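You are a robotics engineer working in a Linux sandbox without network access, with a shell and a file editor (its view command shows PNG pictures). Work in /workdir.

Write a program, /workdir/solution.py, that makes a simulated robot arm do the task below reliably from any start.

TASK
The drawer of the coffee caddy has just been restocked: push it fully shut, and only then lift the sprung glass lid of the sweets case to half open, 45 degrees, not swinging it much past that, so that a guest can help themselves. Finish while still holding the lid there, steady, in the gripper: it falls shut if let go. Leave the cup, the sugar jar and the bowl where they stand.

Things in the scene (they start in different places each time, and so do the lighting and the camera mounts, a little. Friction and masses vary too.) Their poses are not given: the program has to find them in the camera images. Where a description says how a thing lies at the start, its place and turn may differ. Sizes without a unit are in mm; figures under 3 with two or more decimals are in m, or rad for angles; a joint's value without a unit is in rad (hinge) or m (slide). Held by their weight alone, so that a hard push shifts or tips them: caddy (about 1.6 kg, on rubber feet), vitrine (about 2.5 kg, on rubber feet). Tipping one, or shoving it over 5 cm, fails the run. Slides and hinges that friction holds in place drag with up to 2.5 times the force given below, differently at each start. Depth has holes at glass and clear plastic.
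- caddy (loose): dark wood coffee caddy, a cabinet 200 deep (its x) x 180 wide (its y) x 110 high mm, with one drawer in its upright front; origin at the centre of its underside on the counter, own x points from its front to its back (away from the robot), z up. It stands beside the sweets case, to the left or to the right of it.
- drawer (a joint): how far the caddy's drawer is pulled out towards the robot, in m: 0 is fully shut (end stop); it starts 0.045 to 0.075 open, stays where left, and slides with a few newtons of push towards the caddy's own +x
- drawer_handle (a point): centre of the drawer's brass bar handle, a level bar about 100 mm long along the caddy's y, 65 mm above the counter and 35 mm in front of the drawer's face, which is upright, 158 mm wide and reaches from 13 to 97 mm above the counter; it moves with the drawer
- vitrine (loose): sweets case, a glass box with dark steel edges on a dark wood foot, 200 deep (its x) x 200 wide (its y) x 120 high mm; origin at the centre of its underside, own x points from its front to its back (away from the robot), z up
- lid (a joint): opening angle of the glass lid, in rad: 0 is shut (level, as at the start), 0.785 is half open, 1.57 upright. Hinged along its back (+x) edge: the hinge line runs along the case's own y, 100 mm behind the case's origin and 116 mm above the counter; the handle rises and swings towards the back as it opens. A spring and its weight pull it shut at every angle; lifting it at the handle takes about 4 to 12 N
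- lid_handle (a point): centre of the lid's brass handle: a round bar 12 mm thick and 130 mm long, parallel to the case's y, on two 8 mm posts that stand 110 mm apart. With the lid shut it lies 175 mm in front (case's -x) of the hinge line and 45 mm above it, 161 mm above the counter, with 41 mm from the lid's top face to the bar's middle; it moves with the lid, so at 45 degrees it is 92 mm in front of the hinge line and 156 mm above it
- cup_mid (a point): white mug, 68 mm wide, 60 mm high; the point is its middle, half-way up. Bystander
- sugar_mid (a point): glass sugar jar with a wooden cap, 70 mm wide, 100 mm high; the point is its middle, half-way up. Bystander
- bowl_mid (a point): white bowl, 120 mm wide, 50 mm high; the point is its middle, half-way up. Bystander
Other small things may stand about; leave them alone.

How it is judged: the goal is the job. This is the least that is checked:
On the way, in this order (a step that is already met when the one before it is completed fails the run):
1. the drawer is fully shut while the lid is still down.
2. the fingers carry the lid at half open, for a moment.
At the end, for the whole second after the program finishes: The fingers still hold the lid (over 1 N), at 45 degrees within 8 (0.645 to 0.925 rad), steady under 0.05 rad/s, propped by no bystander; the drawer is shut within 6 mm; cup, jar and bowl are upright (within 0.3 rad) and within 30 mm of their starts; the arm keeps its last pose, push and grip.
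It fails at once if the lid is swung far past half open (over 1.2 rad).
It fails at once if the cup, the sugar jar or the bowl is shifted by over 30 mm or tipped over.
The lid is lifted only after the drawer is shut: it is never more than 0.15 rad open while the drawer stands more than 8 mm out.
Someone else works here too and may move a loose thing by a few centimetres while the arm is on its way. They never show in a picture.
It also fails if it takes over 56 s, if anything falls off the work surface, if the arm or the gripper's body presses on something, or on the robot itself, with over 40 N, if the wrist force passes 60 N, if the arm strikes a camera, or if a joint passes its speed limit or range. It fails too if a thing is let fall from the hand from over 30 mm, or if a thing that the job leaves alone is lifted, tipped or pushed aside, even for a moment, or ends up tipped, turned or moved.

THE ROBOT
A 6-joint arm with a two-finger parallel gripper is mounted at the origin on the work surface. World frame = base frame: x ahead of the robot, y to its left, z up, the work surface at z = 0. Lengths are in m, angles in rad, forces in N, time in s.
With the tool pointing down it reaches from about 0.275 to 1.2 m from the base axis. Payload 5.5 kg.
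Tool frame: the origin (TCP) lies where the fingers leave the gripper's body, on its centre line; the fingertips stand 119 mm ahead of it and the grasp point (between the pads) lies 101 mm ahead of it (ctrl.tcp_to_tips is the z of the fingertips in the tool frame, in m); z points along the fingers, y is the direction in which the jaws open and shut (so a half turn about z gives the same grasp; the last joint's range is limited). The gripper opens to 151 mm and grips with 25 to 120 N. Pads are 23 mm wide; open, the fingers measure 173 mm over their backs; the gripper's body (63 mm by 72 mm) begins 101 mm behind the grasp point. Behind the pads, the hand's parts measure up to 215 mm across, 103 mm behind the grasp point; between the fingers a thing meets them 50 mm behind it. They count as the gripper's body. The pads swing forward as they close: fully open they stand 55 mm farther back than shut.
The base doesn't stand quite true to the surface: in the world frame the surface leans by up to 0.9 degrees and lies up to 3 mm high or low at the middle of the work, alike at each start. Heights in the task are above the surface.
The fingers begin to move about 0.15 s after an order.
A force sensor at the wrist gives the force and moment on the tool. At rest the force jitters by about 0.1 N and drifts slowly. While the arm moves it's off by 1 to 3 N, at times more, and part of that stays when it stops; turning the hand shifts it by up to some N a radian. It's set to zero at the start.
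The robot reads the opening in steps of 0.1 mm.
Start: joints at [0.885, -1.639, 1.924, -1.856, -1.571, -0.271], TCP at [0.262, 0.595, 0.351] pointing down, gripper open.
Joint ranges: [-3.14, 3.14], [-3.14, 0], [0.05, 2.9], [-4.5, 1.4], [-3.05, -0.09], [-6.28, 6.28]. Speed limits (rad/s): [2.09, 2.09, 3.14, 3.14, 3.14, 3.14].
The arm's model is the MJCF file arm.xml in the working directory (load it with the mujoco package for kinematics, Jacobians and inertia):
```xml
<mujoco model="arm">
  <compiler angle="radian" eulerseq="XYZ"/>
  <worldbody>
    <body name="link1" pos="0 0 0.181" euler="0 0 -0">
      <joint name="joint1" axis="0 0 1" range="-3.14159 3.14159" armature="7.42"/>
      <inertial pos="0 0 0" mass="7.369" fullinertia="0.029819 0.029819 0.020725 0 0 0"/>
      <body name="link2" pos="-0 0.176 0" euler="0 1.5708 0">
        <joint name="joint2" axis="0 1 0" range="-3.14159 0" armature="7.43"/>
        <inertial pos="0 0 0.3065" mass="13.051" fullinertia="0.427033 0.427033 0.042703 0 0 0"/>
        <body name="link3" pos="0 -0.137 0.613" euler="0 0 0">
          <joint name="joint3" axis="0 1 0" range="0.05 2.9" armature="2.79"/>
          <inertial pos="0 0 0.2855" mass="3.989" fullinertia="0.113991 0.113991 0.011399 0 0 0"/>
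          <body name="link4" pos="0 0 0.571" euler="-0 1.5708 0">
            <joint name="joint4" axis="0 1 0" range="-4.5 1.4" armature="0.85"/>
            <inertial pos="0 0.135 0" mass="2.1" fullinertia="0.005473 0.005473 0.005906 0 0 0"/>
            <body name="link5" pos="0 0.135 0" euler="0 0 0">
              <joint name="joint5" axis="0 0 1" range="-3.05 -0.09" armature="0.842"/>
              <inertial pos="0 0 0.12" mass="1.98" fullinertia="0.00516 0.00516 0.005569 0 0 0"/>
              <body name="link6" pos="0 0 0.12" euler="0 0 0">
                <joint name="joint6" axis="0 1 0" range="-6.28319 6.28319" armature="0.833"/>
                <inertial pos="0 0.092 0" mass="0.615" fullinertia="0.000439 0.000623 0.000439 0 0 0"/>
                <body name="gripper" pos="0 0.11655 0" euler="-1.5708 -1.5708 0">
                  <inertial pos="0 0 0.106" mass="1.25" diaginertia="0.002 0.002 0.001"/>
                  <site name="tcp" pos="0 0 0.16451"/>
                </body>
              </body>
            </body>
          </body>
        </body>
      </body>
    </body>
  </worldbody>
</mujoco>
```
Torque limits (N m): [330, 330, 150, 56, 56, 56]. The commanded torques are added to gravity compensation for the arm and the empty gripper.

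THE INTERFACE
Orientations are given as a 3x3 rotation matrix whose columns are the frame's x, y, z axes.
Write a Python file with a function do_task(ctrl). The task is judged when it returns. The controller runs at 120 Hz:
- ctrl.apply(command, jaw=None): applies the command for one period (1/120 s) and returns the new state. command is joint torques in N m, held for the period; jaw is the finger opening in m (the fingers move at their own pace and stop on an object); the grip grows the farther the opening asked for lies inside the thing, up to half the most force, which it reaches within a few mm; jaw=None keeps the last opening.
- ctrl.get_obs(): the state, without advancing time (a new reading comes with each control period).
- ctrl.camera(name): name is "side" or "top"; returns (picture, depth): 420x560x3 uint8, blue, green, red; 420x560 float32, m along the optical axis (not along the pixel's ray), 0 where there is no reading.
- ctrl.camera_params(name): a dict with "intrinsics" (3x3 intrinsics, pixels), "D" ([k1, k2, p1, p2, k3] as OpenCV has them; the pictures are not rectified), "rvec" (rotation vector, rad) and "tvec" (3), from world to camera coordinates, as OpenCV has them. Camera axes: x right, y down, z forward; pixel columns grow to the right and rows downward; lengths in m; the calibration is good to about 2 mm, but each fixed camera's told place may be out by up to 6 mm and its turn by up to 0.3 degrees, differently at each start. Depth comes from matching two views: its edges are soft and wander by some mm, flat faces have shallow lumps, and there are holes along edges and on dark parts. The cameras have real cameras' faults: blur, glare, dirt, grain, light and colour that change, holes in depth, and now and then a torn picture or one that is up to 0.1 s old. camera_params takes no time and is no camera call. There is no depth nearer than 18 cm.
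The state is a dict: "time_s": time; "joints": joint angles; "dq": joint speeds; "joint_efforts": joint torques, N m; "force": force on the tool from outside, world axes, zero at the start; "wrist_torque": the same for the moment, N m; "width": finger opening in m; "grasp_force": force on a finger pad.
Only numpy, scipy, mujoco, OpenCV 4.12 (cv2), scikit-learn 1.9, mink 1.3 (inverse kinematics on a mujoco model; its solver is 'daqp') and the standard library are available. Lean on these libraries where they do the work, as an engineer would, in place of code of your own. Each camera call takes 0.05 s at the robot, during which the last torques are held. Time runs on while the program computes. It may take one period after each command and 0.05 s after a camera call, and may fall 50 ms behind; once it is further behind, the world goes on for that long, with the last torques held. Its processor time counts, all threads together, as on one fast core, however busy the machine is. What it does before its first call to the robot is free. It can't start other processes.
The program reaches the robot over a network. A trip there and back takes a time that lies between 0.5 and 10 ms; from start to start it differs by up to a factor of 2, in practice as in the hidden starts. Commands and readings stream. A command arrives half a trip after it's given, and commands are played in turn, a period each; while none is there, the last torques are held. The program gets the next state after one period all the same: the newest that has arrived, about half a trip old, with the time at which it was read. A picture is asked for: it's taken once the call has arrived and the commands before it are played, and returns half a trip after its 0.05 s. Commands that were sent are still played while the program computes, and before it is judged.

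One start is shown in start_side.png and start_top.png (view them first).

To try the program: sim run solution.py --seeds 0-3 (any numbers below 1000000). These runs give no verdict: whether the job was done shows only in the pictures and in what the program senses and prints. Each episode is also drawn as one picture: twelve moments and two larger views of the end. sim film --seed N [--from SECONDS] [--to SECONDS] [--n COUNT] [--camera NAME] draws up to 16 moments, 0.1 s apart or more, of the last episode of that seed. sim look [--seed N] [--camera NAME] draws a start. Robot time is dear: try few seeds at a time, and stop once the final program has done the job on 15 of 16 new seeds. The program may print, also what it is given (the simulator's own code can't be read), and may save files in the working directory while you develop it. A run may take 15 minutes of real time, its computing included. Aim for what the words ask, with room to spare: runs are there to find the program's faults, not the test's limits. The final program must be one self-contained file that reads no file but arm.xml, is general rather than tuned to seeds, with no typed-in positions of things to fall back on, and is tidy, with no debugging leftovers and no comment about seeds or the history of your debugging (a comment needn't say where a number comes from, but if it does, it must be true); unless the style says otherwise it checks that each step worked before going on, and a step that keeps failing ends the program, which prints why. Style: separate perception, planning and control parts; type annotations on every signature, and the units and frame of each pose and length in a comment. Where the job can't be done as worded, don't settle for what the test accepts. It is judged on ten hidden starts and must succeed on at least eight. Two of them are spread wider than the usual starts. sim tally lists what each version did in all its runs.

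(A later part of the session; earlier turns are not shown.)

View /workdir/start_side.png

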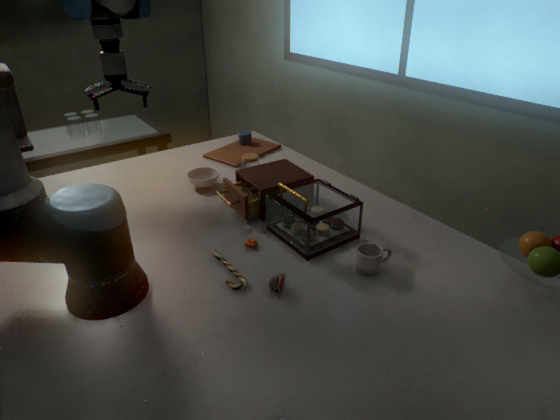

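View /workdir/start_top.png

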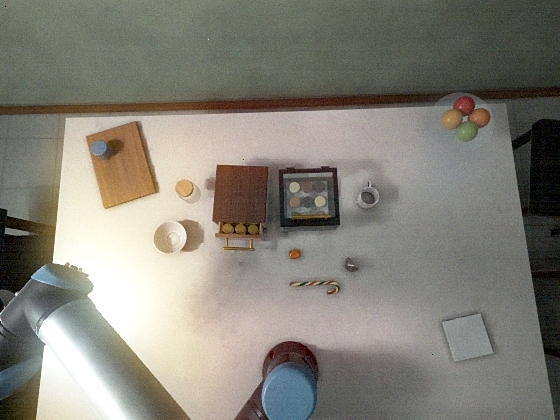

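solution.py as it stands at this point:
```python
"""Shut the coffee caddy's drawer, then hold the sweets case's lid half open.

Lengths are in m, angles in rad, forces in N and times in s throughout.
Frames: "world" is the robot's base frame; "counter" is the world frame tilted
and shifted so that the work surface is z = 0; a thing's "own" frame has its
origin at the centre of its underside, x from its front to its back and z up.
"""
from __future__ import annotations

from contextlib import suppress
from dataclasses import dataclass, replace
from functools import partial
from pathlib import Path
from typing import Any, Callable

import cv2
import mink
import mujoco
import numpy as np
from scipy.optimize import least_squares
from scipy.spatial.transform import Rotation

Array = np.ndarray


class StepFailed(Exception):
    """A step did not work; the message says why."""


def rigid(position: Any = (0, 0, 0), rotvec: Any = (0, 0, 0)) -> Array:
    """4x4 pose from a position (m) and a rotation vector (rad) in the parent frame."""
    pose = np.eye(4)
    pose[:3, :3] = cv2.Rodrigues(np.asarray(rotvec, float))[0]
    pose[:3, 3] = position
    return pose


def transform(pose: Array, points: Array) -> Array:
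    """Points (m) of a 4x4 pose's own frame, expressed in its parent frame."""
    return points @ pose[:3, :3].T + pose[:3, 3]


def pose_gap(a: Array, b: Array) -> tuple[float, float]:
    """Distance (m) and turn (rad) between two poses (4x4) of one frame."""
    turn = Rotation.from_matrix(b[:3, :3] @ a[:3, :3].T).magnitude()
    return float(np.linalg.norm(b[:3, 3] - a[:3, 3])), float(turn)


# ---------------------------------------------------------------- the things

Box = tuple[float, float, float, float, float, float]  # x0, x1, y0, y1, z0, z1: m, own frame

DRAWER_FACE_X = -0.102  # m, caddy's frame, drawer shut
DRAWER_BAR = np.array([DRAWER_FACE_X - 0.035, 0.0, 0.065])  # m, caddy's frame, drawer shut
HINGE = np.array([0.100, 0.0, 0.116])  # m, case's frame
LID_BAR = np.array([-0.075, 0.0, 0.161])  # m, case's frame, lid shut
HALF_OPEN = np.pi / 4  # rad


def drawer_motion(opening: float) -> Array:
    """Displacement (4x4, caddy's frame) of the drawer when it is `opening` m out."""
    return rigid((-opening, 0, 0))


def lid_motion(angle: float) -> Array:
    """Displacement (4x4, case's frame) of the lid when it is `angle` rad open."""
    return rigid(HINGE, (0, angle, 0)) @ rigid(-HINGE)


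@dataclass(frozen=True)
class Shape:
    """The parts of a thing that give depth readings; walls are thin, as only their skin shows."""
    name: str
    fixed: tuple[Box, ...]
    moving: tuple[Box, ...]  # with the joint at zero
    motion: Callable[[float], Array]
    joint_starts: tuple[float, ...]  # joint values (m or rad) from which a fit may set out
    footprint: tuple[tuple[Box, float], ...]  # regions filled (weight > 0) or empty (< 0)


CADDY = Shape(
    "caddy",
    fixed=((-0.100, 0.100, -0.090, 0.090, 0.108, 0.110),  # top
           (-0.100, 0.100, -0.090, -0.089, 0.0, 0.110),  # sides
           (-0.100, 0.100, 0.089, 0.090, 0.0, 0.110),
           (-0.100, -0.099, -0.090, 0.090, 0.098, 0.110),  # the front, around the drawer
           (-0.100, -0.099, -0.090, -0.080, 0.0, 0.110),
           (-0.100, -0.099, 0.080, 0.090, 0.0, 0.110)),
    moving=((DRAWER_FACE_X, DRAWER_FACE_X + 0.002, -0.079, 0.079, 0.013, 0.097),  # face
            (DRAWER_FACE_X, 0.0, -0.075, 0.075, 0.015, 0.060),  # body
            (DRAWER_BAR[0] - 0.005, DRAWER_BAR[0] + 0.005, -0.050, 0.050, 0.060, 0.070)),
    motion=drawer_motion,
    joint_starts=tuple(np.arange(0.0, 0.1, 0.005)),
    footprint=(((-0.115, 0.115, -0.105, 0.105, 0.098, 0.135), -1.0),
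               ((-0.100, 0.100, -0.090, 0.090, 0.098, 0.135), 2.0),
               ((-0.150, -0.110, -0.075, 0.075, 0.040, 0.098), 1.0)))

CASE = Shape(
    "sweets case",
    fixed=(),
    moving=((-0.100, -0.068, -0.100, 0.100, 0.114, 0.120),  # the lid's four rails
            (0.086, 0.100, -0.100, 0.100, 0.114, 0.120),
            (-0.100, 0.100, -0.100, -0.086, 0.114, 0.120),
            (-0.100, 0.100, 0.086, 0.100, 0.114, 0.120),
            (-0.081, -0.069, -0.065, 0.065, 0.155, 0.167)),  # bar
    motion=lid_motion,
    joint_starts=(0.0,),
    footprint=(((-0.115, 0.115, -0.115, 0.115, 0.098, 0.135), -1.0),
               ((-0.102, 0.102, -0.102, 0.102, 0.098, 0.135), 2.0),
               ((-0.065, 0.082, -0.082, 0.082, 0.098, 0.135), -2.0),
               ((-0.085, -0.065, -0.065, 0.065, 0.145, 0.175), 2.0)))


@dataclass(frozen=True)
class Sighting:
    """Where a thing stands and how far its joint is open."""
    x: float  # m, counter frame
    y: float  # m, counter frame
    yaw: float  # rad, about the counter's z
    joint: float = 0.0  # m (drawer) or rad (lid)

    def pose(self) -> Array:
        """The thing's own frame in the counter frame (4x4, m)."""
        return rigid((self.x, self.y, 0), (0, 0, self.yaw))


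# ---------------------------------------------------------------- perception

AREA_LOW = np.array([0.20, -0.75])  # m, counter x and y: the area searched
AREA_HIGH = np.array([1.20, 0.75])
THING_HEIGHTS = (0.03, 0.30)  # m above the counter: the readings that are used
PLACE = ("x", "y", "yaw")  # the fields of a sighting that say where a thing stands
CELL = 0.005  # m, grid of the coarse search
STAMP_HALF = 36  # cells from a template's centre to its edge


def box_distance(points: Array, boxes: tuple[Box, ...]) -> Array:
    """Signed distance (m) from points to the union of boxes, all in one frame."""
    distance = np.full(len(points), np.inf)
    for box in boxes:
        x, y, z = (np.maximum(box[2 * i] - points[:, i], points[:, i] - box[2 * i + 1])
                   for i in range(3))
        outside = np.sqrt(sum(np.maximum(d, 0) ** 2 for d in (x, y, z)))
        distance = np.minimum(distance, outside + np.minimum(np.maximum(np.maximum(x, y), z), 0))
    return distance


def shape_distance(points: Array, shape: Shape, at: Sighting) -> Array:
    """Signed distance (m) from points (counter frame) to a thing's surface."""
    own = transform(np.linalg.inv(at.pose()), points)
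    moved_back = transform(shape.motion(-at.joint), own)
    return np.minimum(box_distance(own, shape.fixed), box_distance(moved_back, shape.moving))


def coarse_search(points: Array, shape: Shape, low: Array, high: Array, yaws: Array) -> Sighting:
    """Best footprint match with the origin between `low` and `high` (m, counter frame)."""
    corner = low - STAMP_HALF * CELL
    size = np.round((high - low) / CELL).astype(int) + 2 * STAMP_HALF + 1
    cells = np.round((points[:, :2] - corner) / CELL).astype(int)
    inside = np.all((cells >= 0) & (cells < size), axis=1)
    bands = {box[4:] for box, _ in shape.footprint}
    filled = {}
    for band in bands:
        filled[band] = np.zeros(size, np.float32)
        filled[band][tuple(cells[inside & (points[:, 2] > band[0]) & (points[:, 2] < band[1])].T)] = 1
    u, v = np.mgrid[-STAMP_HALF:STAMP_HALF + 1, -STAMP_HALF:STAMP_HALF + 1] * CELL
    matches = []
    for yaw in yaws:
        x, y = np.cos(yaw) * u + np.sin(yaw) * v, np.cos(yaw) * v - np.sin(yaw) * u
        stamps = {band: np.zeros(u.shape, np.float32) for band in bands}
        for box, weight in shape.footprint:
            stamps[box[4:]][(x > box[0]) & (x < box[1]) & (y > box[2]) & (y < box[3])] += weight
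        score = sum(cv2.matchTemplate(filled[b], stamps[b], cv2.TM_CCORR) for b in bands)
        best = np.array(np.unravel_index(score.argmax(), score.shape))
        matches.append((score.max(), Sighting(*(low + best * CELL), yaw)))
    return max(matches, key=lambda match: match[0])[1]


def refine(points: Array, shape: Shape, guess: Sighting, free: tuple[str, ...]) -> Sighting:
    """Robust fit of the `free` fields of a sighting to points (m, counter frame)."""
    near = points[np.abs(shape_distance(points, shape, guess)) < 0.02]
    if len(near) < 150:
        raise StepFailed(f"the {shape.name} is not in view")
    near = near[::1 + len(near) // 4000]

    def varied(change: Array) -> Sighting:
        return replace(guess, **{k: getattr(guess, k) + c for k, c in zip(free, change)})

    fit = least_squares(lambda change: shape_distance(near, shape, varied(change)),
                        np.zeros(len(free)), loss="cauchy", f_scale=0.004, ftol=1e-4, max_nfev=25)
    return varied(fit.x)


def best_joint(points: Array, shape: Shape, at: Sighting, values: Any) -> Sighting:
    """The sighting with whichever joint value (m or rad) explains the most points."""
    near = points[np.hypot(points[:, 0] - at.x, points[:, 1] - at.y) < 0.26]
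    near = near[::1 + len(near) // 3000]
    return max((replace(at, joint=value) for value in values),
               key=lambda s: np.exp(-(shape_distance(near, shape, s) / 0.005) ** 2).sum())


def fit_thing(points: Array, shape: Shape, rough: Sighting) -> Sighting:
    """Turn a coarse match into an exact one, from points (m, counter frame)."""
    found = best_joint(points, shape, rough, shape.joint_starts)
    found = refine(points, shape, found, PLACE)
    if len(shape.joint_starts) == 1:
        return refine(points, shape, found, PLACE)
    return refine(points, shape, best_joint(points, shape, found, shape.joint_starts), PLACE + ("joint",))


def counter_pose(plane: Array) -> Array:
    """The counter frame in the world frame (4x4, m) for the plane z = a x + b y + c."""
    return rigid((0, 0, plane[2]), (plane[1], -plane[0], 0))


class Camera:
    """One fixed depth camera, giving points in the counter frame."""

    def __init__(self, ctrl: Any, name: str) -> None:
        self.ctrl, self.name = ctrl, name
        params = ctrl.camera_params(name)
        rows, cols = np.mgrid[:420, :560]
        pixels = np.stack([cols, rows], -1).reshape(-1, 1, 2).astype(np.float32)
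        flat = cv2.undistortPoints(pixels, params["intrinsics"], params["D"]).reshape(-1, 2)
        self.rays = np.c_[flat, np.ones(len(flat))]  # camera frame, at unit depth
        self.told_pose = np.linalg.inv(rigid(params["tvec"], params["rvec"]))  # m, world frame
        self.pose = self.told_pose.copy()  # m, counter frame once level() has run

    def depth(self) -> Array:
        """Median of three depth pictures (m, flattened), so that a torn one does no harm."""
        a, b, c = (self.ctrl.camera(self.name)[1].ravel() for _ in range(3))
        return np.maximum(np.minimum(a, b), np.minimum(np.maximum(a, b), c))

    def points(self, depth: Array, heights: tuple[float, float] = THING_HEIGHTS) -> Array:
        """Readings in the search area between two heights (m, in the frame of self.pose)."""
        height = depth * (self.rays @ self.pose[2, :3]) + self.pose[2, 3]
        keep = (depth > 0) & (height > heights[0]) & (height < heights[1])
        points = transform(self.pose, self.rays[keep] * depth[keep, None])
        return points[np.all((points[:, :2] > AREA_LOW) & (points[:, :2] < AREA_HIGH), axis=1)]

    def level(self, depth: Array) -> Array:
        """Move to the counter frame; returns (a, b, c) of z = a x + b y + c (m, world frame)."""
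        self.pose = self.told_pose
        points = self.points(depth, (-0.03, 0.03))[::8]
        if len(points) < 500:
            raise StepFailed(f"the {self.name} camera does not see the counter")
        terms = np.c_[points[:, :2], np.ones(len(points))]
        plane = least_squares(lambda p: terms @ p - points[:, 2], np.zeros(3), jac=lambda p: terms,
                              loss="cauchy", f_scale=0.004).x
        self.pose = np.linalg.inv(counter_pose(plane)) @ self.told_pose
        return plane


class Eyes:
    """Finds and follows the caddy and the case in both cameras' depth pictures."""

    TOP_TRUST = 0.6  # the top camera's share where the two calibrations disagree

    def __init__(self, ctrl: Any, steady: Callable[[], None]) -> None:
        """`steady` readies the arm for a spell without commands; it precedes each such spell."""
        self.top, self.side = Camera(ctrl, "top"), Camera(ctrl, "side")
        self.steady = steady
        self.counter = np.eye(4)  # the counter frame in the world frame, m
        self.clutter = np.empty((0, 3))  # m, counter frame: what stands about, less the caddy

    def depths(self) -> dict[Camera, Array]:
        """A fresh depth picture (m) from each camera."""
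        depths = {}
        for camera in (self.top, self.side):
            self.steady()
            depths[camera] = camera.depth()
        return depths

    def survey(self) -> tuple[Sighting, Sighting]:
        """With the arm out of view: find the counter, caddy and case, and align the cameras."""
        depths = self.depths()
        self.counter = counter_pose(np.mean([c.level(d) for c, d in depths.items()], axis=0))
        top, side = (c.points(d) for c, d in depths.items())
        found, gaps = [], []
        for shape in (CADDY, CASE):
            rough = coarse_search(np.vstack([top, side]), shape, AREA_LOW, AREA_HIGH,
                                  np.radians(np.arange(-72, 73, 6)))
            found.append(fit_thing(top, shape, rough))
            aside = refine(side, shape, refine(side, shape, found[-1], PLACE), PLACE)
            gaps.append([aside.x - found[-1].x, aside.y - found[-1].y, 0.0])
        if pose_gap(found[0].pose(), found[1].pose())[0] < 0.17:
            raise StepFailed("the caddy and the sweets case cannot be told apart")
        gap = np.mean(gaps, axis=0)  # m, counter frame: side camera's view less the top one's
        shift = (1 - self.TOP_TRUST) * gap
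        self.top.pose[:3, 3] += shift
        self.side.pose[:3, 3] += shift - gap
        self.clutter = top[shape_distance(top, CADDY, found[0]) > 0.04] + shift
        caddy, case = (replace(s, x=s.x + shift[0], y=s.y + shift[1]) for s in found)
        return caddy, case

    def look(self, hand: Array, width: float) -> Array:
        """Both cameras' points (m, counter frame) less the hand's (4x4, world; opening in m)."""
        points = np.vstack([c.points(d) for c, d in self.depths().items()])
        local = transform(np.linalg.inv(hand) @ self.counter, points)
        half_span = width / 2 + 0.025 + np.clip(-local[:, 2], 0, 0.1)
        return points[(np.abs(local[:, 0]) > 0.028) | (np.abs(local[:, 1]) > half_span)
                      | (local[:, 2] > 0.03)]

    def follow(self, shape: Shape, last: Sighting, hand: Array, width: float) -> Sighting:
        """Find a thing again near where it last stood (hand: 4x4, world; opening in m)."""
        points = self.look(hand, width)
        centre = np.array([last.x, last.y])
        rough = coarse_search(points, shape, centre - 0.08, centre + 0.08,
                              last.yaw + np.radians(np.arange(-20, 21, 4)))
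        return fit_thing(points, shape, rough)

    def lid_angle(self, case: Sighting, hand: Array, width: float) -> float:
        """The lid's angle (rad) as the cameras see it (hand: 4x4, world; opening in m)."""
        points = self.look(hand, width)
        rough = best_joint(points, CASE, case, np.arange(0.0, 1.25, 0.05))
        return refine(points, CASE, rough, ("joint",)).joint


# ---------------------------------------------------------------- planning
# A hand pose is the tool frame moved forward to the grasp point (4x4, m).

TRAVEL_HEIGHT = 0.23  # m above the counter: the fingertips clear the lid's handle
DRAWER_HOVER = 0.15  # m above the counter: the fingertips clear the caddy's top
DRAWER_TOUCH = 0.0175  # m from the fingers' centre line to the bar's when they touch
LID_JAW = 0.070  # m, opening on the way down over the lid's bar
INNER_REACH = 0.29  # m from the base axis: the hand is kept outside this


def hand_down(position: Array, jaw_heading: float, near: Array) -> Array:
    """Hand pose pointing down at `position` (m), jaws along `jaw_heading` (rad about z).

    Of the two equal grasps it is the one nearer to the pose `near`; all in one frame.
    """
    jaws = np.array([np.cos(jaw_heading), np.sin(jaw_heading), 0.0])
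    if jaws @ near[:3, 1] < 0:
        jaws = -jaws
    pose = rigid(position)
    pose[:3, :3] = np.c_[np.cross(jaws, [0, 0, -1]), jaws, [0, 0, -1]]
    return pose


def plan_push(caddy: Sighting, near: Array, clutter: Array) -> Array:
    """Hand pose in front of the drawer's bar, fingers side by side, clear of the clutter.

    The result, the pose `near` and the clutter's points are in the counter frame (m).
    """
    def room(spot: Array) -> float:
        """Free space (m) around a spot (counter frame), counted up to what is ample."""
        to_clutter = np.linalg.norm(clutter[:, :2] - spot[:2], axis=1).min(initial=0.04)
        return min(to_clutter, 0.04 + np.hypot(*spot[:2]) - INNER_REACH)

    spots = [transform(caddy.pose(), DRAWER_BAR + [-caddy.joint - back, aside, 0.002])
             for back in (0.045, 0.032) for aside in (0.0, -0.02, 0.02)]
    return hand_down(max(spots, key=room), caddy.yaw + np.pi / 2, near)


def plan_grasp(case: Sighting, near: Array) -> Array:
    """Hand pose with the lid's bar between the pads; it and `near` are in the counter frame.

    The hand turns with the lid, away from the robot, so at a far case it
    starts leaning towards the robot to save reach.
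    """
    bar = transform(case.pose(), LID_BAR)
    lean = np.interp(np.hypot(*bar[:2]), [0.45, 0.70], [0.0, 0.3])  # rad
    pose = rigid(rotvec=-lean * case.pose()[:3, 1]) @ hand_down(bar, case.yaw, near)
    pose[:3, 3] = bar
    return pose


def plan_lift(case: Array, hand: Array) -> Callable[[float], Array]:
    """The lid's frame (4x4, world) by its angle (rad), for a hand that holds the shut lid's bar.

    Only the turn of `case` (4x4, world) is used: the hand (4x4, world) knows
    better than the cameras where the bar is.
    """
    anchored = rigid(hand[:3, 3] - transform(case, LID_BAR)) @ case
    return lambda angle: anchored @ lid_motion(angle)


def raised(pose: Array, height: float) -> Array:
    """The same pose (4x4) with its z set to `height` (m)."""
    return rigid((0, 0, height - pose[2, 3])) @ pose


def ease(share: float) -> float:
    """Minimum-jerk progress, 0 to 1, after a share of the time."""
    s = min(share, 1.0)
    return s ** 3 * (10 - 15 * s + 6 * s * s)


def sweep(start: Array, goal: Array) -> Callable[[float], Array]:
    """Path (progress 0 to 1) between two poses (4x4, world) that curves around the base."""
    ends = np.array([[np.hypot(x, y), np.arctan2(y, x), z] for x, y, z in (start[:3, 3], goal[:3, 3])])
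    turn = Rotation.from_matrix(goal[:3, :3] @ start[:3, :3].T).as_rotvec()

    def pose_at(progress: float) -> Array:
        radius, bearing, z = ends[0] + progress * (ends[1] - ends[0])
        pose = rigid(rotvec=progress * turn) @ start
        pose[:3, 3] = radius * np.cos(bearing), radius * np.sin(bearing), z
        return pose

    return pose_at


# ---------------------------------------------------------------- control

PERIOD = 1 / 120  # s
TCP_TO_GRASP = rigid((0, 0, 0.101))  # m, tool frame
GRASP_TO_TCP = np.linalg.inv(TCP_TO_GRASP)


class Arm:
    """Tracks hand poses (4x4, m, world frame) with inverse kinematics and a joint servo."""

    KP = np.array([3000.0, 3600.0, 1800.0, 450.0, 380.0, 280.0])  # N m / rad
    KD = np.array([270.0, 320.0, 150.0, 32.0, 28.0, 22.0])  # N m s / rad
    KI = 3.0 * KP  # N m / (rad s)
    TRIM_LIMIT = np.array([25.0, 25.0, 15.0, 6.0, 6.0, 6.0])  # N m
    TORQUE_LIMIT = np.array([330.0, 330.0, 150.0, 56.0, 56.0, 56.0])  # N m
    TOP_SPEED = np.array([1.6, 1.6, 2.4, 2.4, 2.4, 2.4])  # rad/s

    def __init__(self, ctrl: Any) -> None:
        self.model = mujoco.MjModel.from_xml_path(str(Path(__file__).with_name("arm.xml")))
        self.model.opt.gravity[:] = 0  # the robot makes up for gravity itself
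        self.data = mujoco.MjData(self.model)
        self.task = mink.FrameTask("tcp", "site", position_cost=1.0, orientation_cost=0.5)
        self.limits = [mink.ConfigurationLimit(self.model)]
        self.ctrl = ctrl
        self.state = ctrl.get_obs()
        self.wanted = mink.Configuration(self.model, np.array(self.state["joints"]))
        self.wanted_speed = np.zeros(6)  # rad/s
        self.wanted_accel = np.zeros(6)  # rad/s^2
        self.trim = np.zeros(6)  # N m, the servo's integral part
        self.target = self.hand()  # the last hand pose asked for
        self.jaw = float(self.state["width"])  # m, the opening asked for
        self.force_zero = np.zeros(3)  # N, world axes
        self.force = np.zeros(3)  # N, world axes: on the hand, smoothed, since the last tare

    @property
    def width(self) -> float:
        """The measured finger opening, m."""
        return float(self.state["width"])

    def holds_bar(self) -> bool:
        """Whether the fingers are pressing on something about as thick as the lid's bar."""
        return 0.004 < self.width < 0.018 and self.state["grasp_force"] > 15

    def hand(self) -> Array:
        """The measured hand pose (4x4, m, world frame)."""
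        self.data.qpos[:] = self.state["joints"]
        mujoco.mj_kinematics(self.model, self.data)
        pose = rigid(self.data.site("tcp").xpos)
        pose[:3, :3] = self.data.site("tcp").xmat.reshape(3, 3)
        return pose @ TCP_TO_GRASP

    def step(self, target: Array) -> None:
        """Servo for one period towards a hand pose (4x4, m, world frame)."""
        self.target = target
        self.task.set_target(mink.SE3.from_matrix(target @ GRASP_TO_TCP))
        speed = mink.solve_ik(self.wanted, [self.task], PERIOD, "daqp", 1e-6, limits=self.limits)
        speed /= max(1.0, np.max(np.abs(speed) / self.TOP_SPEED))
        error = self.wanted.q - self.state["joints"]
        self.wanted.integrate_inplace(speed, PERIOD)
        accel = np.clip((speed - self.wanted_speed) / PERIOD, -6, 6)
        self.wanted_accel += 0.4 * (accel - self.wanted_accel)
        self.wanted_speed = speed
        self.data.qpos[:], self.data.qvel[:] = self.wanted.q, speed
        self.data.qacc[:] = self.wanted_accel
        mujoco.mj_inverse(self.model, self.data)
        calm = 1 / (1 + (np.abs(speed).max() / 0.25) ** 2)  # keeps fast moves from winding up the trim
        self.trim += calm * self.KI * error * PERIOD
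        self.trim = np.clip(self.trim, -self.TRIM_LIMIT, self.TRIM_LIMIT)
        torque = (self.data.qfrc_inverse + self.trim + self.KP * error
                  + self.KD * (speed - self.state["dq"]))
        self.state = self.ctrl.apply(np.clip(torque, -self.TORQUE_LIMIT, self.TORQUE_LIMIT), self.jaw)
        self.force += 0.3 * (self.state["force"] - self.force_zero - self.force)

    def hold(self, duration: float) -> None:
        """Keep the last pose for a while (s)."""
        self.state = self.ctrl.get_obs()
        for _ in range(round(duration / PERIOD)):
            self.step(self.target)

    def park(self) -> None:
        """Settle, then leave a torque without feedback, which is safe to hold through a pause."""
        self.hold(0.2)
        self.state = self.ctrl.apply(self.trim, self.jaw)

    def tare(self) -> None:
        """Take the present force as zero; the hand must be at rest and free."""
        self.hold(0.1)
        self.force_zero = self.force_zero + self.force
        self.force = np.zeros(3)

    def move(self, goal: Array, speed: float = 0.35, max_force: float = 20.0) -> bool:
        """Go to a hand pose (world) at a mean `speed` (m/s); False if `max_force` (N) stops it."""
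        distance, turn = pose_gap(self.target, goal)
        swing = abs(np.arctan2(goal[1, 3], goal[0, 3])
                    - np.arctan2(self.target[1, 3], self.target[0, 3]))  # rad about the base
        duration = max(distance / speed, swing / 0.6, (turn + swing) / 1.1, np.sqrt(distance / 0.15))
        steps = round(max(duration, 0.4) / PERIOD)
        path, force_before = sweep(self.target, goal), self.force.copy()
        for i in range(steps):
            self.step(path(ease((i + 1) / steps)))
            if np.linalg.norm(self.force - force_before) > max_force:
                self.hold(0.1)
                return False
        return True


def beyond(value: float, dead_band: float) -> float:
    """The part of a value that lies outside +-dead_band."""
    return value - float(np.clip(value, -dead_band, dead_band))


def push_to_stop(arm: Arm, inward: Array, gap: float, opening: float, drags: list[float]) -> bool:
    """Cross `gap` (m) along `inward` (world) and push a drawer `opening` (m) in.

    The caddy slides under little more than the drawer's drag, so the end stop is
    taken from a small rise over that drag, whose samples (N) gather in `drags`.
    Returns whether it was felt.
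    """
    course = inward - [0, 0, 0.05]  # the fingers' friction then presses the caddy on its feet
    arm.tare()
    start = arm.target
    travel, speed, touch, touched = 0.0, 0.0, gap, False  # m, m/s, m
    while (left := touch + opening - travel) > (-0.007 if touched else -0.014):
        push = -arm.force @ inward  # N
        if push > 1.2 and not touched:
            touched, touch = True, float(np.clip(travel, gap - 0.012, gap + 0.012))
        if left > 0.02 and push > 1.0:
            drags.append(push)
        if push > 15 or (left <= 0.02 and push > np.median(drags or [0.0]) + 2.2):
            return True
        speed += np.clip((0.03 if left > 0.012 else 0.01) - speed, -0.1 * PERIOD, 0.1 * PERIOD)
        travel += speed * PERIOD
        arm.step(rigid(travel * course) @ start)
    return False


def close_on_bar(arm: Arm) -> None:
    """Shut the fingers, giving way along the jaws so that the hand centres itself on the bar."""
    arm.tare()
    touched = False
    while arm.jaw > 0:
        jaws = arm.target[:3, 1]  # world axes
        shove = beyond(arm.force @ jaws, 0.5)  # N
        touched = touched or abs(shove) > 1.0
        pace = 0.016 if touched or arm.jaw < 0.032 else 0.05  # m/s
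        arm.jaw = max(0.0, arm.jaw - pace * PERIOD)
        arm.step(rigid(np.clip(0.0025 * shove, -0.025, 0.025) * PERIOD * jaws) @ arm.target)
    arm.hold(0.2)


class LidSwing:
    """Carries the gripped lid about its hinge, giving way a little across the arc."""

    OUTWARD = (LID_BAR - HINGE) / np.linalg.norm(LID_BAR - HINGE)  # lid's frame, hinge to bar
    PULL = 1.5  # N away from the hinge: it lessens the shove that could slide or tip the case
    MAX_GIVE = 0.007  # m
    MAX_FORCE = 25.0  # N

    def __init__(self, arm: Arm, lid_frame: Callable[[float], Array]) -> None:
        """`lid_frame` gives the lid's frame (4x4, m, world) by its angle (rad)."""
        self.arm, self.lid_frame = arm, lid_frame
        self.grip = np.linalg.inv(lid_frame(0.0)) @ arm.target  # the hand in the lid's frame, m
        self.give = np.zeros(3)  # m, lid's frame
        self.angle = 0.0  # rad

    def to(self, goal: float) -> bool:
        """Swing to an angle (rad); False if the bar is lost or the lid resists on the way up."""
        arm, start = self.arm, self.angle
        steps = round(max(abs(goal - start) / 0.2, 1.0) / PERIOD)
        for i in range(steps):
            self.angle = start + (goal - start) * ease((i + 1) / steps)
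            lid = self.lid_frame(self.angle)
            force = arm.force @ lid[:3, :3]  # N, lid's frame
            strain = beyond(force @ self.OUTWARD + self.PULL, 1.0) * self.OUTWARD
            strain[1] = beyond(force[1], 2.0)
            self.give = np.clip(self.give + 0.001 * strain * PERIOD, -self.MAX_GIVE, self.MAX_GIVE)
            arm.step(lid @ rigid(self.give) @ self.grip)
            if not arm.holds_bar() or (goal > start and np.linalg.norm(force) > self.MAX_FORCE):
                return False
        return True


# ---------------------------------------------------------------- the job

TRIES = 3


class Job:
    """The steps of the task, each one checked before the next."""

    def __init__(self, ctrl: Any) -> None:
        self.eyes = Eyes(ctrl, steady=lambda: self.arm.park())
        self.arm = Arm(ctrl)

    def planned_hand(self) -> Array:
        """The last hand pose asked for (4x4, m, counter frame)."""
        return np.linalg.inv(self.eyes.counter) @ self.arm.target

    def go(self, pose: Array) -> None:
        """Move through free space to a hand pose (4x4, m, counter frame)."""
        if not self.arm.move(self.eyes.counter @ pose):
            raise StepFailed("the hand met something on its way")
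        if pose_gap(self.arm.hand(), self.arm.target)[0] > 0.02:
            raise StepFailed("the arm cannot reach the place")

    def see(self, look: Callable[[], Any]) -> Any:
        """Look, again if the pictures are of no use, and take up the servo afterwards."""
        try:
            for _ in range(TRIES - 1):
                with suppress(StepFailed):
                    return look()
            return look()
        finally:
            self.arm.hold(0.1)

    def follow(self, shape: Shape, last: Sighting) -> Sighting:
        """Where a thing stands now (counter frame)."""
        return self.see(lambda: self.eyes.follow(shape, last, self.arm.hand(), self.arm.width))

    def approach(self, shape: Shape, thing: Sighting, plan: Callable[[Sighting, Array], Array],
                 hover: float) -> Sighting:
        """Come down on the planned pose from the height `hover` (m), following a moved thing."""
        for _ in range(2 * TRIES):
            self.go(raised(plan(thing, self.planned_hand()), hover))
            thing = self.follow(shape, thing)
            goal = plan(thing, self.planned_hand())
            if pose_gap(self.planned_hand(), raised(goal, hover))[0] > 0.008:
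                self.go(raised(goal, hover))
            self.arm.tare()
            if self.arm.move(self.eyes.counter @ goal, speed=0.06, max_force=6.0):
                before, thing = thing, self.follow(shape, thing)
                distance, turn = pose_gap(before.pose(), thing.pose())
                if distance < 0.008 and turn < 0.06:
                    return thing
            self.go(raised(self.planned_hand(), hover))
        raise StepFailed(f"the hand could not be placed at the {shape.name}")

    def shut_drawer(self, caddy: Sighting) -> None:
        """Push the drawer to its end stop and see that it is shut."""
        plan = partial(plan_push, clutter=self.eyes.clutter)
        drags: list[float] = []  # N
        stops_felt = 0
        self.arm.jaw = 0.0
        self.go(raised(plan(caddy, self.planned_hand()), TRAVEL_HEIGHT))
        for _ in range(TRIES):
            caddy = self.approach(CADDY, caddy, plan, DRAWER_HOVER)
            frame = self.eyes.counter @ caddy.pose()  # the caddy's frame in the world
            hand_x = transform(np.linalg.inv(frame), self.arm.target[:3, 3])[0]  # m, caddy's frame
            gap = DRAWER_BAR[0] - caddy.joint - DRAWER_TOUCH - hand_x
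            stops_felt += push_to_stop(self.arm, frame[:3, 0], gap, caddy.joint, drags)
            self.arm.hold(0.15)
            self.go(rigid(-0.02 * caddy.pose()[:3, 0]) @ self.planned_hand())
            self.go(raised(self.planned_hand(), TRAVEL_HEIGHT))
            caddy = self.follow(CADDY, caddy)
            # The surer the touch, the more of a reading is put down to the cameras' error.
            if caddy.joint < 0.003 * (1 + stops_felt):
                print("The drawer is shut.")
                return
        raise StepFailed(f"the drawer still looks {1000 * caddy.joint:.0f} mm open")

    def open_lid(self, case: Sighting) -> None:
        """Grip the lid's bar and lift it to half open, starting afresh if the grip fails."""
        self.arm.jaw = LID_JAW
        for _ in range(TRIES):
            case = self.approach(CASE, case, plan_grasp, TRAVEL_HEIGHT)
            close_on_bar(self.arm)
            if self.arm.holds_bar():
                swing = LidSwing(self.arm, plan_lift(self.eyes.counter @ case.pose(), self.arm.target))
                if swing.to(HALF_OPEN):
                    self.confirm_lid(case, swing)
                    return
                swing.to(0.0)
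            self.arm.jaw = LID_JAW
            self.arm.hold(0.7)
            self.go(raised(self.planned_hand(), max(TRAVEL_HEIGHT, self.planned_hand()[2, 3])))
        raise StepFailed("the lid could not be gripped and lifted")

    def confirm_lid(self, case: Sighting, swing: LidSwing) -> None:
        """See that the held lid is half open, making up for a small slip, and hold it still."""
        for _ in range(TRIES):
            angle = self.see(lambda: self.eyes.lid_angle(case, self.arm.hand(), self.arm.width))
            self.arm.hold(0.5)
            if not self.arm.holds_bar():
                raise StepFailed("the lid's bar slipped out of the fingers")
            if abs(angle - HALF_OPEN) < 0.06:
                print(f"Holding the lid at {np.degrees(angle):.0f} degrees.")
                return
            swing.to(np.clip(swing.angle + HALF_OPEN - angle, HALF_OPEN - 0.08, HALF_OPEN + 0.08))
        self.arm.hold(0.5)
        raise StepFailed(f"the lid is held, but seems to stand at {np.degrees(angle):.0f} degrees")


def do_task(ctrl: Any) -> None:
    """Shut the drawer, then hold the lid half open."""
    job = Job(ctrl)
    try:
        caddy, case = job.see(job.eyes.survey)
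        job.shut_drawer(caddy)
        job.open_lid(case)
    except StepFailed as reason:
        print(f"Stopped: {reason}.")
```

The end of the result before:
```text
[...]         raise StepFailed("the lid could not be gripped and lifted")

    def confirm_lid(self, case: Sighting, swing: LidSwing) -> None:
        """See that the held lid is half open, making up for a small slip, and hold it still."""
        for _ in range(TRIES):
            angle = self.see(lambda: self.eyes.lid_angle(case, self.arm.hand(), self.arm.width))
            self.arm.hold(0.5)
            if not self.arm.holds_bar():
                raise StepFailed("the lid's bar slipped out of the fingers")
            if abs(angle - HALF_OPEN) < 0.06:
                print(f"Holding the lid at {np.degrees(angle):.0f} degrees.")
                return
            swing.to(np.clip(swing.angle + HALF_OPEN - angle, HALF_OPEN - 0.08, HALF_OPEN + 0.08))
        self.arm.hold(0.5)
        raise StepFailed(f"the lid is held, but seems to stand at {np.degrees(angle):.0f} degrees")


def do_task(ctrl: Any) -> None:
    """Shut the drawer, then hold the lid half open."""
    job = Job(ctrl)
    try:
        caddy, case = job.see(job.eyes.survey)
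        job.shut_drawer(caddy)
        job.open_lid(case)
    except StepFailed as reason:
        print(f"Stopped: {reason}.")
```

```bash
cd /workdir; python - <<'E'
s=open('solution.py').read()
def rep(a,b):
    global s
    assert s.count(a)==1,a
    s=s.replace(a,b)
rep('str(Path(__file__).with_name("arm.xml"))','"arm.xml"')
rep("from pathlib import Path\n","")
rep("from typing import Any, Callable","from typing import Any, Callable, Iterable")
rep("values: Any) -> Sighting","values: Iterable[float]) -> Sighting")
rep('''        filled[band][tuple(cells[inside & (points[:, 2] > band[0]) & (points[:, 2] < band[1])].T)] = 1
''','''        in_band = inside & (points[:, 2] > band[0]) & (points[:, 2] < band[1])
        filled[band][tuple(cells[in_band].T)] = 1
''')
rep('''    return refine(points, shape, best_joint(points, shape, found, shape.joint_starts), PLACE + ("joint",))
''','''    found = best_joint(points, shape, found, shape.joint_starts)
    return refine(points, shape, found, PLACE + ("joint",))
''')
rep("# keeps fast moves from winding up the trim","# fast moves must not wind up the trim")
rep('''                swing = LidSwing(self.arm, plan_lift(self.eyes.counter @ case.pose(), self.arm.target))
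''','''                lid_frame = plan_lift(self.eyes.counter @ case.pose(), self.arm.target)
                swing = LidSwing(self.arm, lid_frame)
''')
rep('''    ends = np.array([[np.hypot(x, y), np.arctan2(y, x), z] for x, y, z in (start[:3, 3], goal[:3, 3])])
''','''    ends = np.array([[np.hypot(x, y), np.arctan2(y, x), z]
                     for x, y, z in (start[:3, 3], goal[:3, 3])])
''')
open('solution.py','w').write(s)
E
md5sum solution.py; sim run solution.py --seeds 100-103
```

```text
9bed41ec22eb4598282535224d0959c9  solution.py
seed 100: ran (26.96 s, 0.39 s of it while the program computed)
  peaks (forces smoothed over 0.04 s; joint_speed as a share of its limit): {'wrist_N': 6.78, 'joint_speed': 0.47}
  printed:
    The drawer is shut.
    Holding the lid at 44 degrees.
seed 101: ran (27.38 s, 0.2 s of it while the program computed)
  peaks (forces smoothed over 0.04 s; joint_speed as a share of its limit): {'wrist_N': 6.4, 'joint_speed': 0.56}
  printed:
    The drawer is shut.
    Holding the lid at 45 degrees.
seed 102: ran (27.66 s, 0.28 s of it while the program computed)
  peaks (forces smoothed over 0.04 s; joint_speed as a share of its limit): {'wrist_N': 7.12, 'joint_speed': 0.68}; upsets: ['vitrine was moved 26 mm at 14.0 s']
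  printed:
    The drawer is shut.
    Holding the lid at 44 degrees.
seed 103: ran (29.21 s, 0.23 s of it while the program computed)
  peaks (forces smoothed over 0.04 s; joint_speed as a share of its limit): {'wrist_N': 8.2, 'joint_speed': 0.69}; upsets: ['vitrine was moved 18 mm at 2.6 s']
  printed:
    The drawer is shut.
    Holding the lid at 44 degrees.
seed 100 drawn, picture: /workdir/pics/film_27_100.png
seed 101 drawn, picture: /workdir/pics/film_27_101.png
seed 102 drawn, picture: /workdir/pics/film_27_102.png
seed 103 drawn, picture: /workdir/pics/film_27_103.png
4 run
```

View /workdir/pics/film_27_102.png

```bash
cd /workdir; sim run solution.py --seeds 104-109 | grep -v drawn
```

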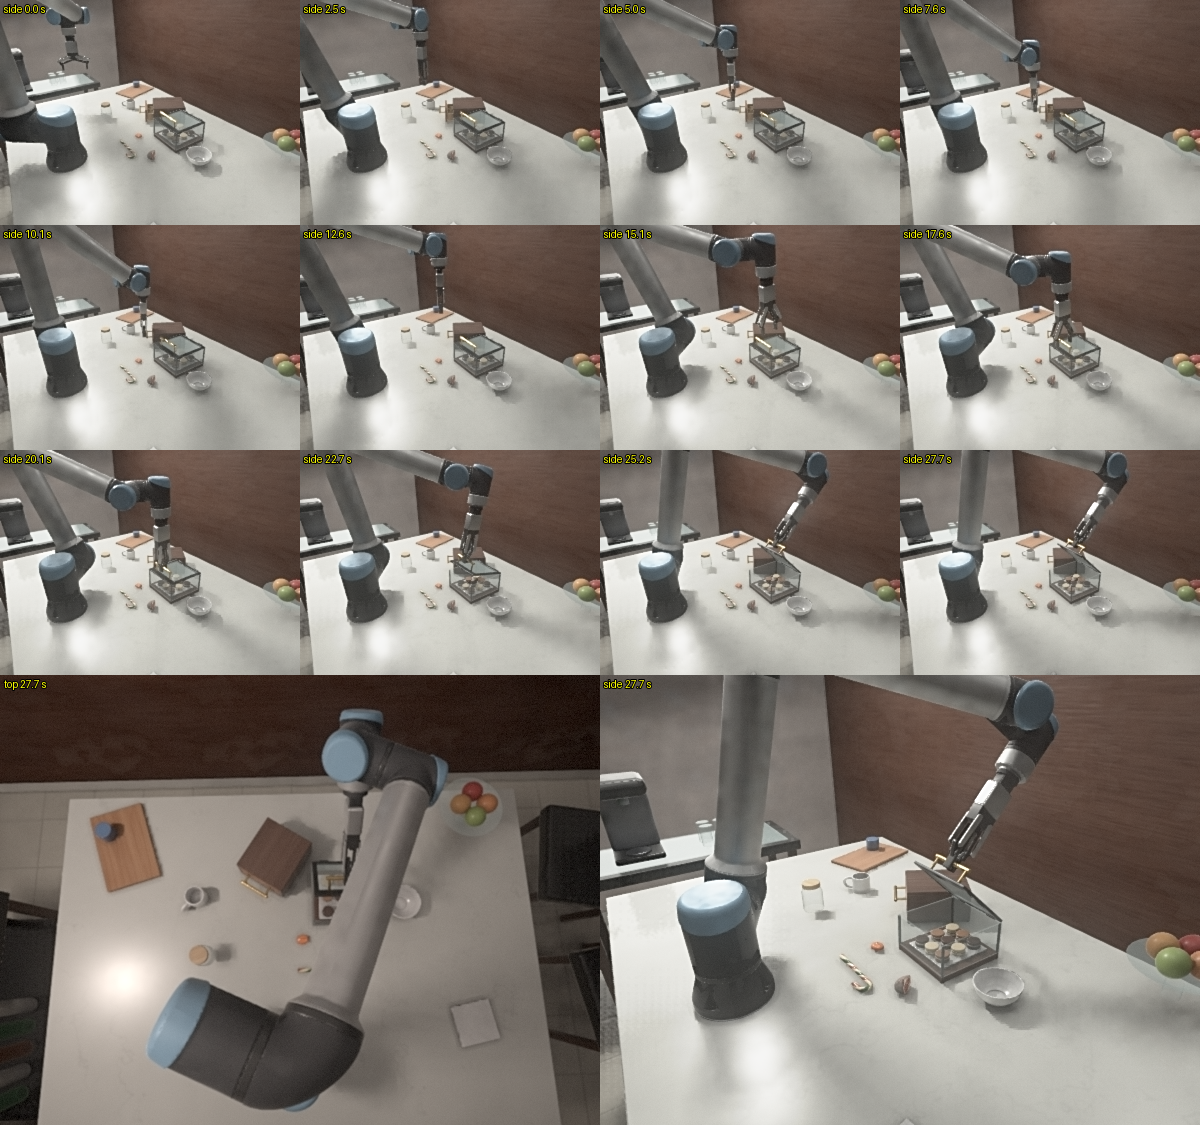

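```text
seed 104: ran (28.08 s, 0.27 s of it while the program computed)
  peaks (forces smoothed over 0.04 s; joint_speed as a share of its limit): {'wrist_N': 7.52, 'joint_speed': 0.67}
  printed:
    The drawer is shut.
    Holding the lid at 44 degrees.
seed 105: ran (31.02 s, 0.48 s of it while the program computed)
  peaks (forces smoothed over 0.04 s; joint_speed as a share of its limit): {'wrist_N': 8.16, 'joint_speed': 0.49}; upsets: ['vitrine was moved 29 mm at 15.8 s']
  printed:
    The drawer is shut.
    Holding the lid at 45 degrees.
seed 106: ran (27.73 s, 0.28 s of it while the program computed)
  peaks (forces smoothed over 0.04 s; joint_speed as a share of its limit): {'wrist_N': 7.14, 'joint_speed': 0.56}
  printed:
    The drawer is shut.
    Holding the lid at 46 degrees.
seed 107: ran (27.69 s, 0.27 s of it while the program computed)
  peaks (forces smoothed over 0.04 s; joint_speed as a share of its limit): {'wrist_N': 7.49, 'joint_speed': 0.65}
  printed:
    The drawer is shut.
    Holding the lid at 45 degrees.
seed 108: ran (27.72 s, 0.19 s of it while the program computed)
  peaks (forces smoothed over 0.04 s; joint_speed as a share of its limit): {'wrist_N': 7.28, 'joint_speed': 0.67}; upsets: ['vitrine was moved 27 mm at 4.9 s']
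  printed:
    The drawer is shut.
    Holding the lid at 43 degrees.
seed 109: ran (28.46 s, 0.26 s of it while the program computed)
  peaks (forces smoothed over 0.04 s; joint_speed as a share of its limit): {'wrist_N': 8.44, 'joint_speed': 0.65}
  printed:
    The drawer is shut.
    Holding the lid at 44 degrees.
6 run
```

```bash
cd /workdir; sim run solution.py --seeds 110-115 | grep -v drawn; python - <<'E'
import cv2,glob,numpy as np
ims=[]
for s in range(100,116):
    im=cv2.imread(glob.glob(f'pics/film_*_{s}.png')[0])
    a=cv2.resize(im[0:225,0:300][65:205,70:280],(240,160)); b=im[675:,600:][130:410,140:560]
    t=cv2.resize(im[675:,:600][120:330,130:480],(267,160)); 
    c=np.zeros((440,510,3),'u1'); c[:280,45:465]=b; c[280:,:240]=a; c[280:,243:]=t
    cv2.putText(c,str(s),(0,20),0,.6,(0,255,255),2); ims.append(c)
cv2.imwrite('pics/ends.png',np.vstack([np.hstack(ims[i:i+4]) for i in range(0,16,4)]))
E
sim tally; md5sum solution.py
```

View /workdir/pics/ends.png

```text
seed 110: ran (27.85 s, 0.2 s of it while the program computed)
  peaks (forces smoothed over 0.04 s; joint_speed as a share of its limit): {'wrist_N': 6.73, 'joint_speed': 0.63}
  printed:
    The drawer is shut.
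    Holding the lid at 44 degrees.
seed 111: ran (27.02 s, 0.26 s of it while the program computed)
  peaks (forces smoothed over 0.04 s; joint_speed as a share of its limit): {'wrist_N': 7.26, 'joint_speed': 0.66}
  printed:
    The drawer is shut.
    Holding the lid at 43 degrees.
seed 112: ran (27.98 s, 0.21 s of it while the program computed)
  peaks (forces smoothed over 0.04 s; joint_speed as a share of its limit): {'wrist_N': 8.81, 'joint_speed': 0.41}
  printed:
    The drawer is shut.
    Holding the lid at 44 degrees.
seed 113: ran (27.19 s, 0.27 s of it while the program computed)
  peaks (forces smoothed over 0.04 s; joint_speed as a share of its limit): {'wrist_N': 7.5, 'joint_speed': 0.64}
  printed:
    The drawer is shut.
    Holding the lid at 44 degrees.
seed 114: ran (27.66 s, 0.23 s of it while the program computed)
  peaks (forces smoothed over 0.04 s; joint_speed as a share of its limit): {'wrist_N': 9.19, 'joint_speed': 0.56}
  printed:
    The drawer is shut.
    Holding the lid at 44 degrees.
seed 115: ran (28.38 s, 0.28 s of it while the program computed)
  peaks (forces smoothed over 0.04 s; joint_speed as a share of its limit): {'wrist_N': 7.52, 'joint_speed': 0.57}
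  printed:
    The drawer is shut.
    Holding the lid at 43 degrees.
6 run
version 1, cap.py: 1 runs, on seeds 0; peak wrist force 0 N, highest fall 0 mm, largest shift of a thing to be left alone 0 mm
version 2, cap.py: 11 runs, on seeds 1-11; peak wrist force 0 N, highest fall 0 mm, largest shift of a thing to be left alone 0 mm
version 3, dev.py: 1 runs, on seeds 0; peak wrist force 9 N, highest fall 0 mm, largest shift of a thing to be left alone 0 mm
version 4, dev.py: 3 runs, on seeds 3,9,11; peak wrist force 16 N, highest fall 0 mm, largest shift of a thing to be left alone 0 mm
version 5, dev.py: 6 runs, on seeds 1,4,6,9,11; peak wrist force 33 N, highest fall 0 mm, largest shift of a thing to be left alone 0 mm
version 6, inj.py: 1 runs, on seeds 2; peak wrist force 8 N, highest fall 0 mm, largest shift of a thing to be left alone 0 mm
version 7, solution.py as it stands: 16 runs, on seeds 100-115; peak wrist force 9 N, highest fall 0 mm, largest shift of a thing to be left alone 0 mm
9bed41ec22eb4598282535224d0959c9  solution.py
```

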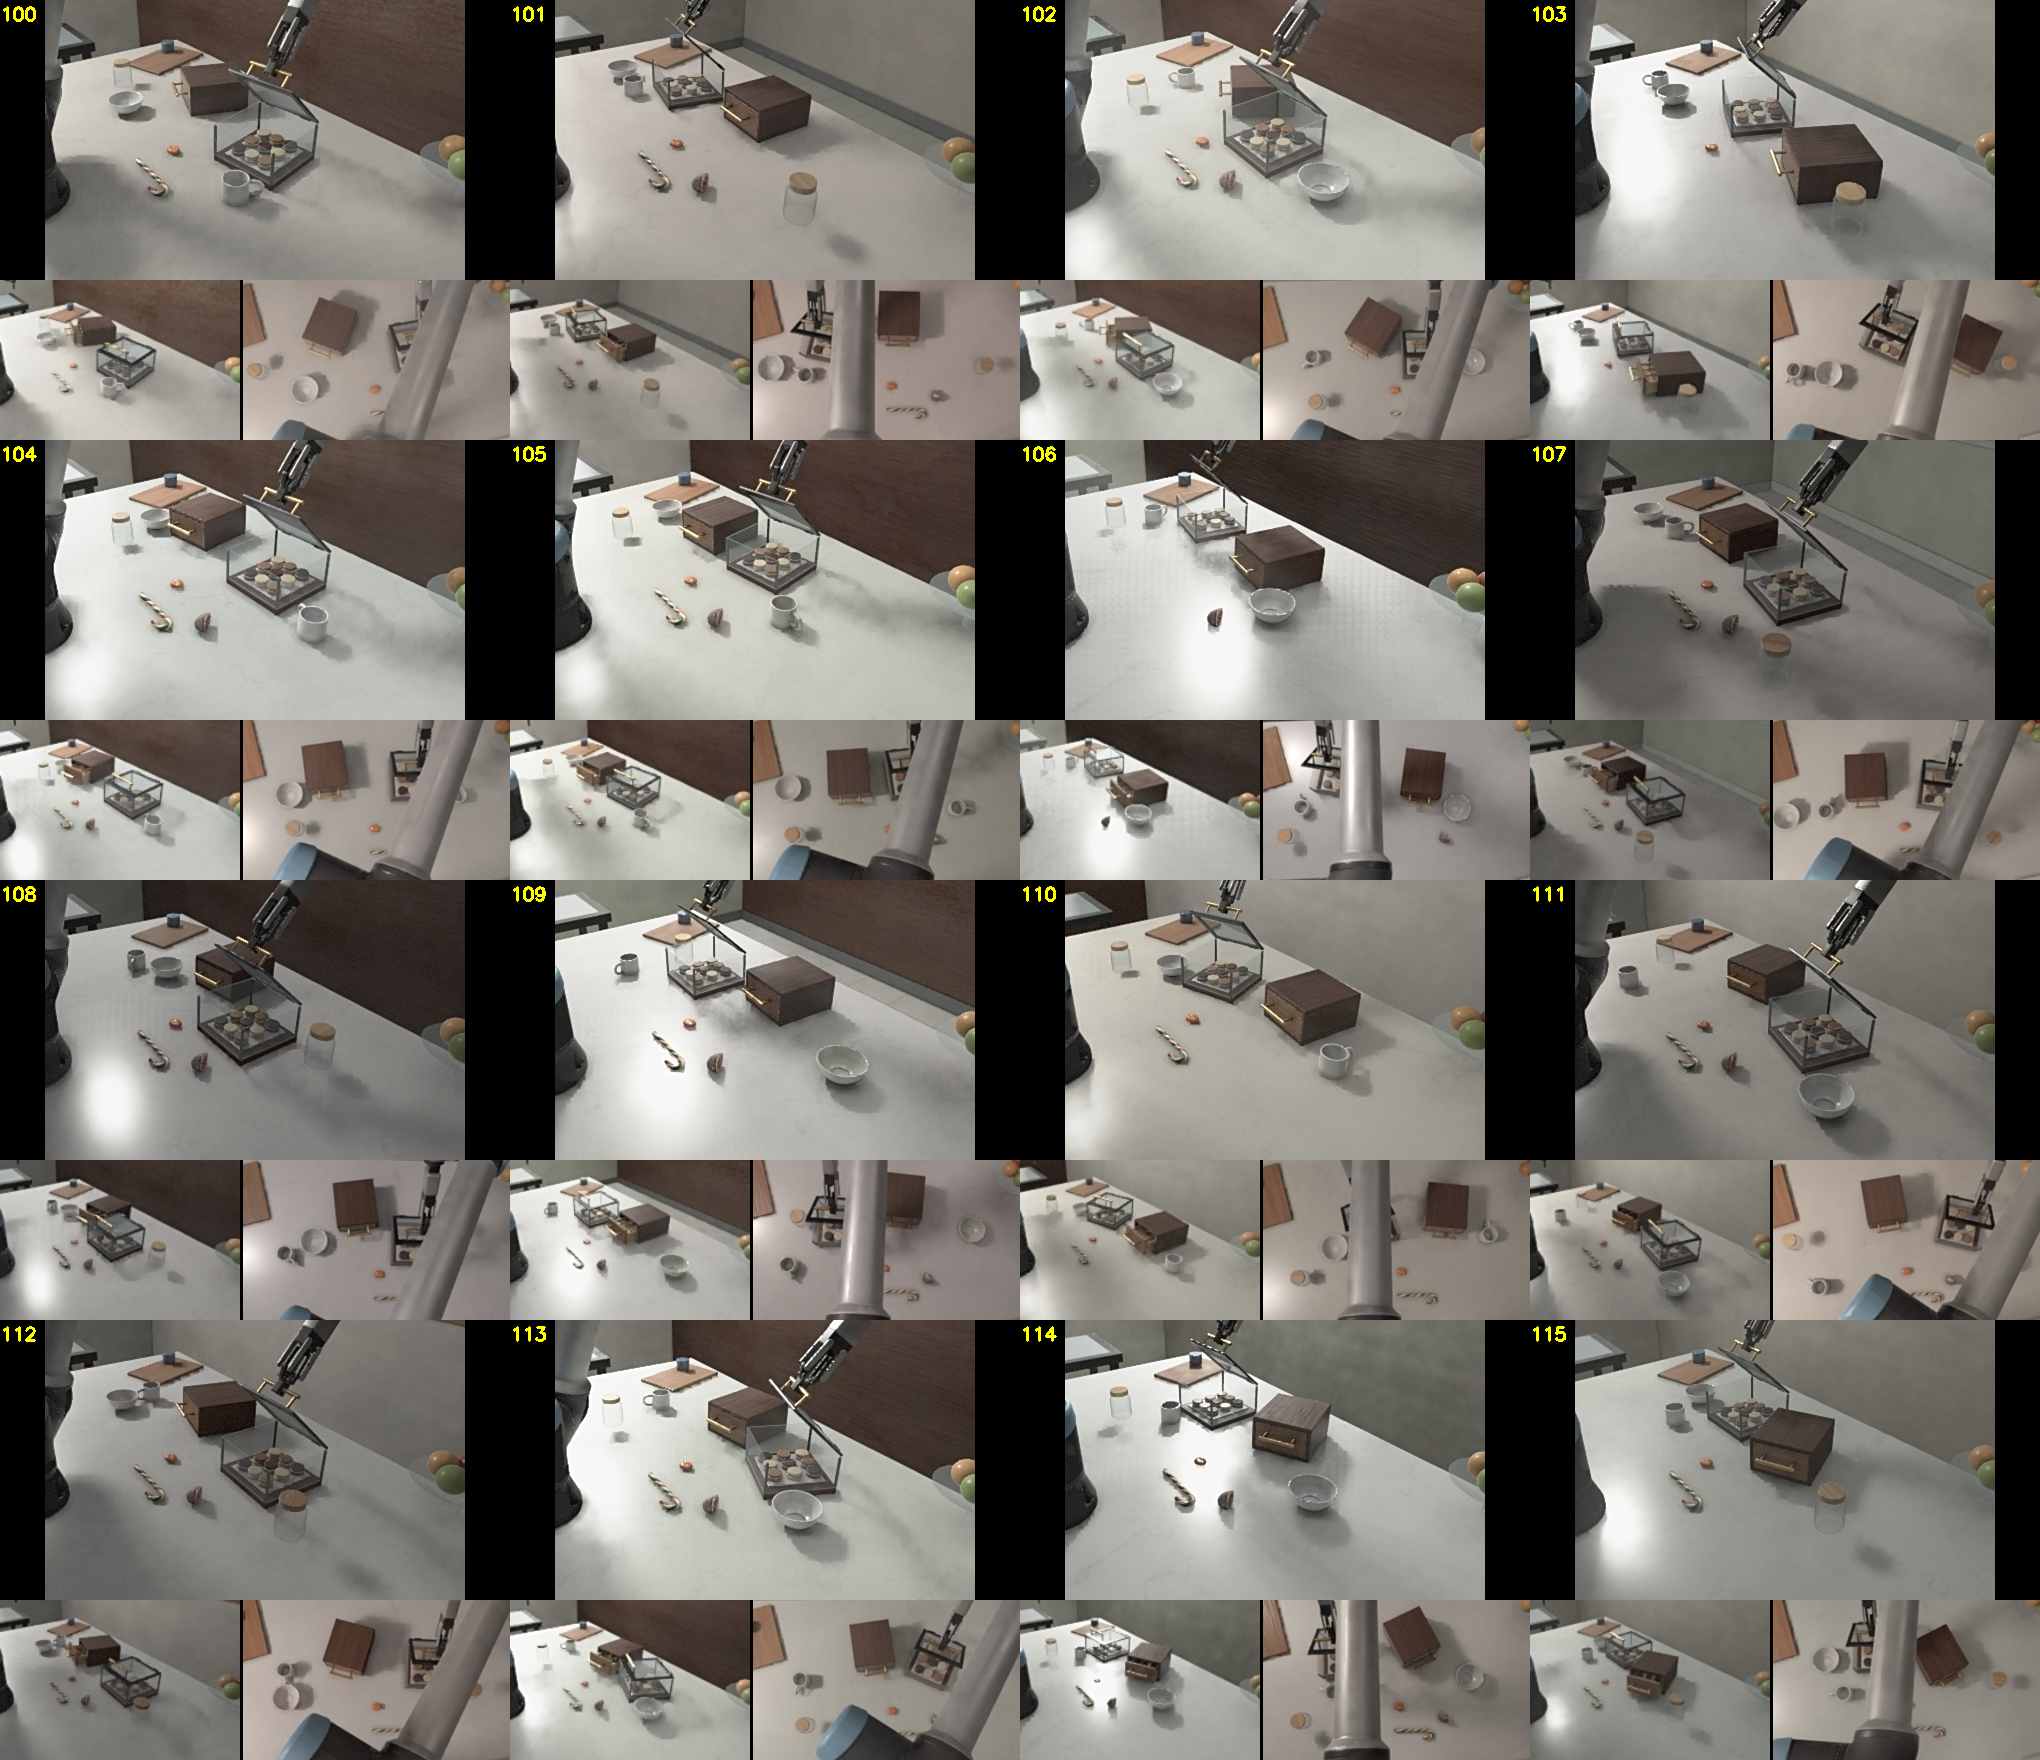

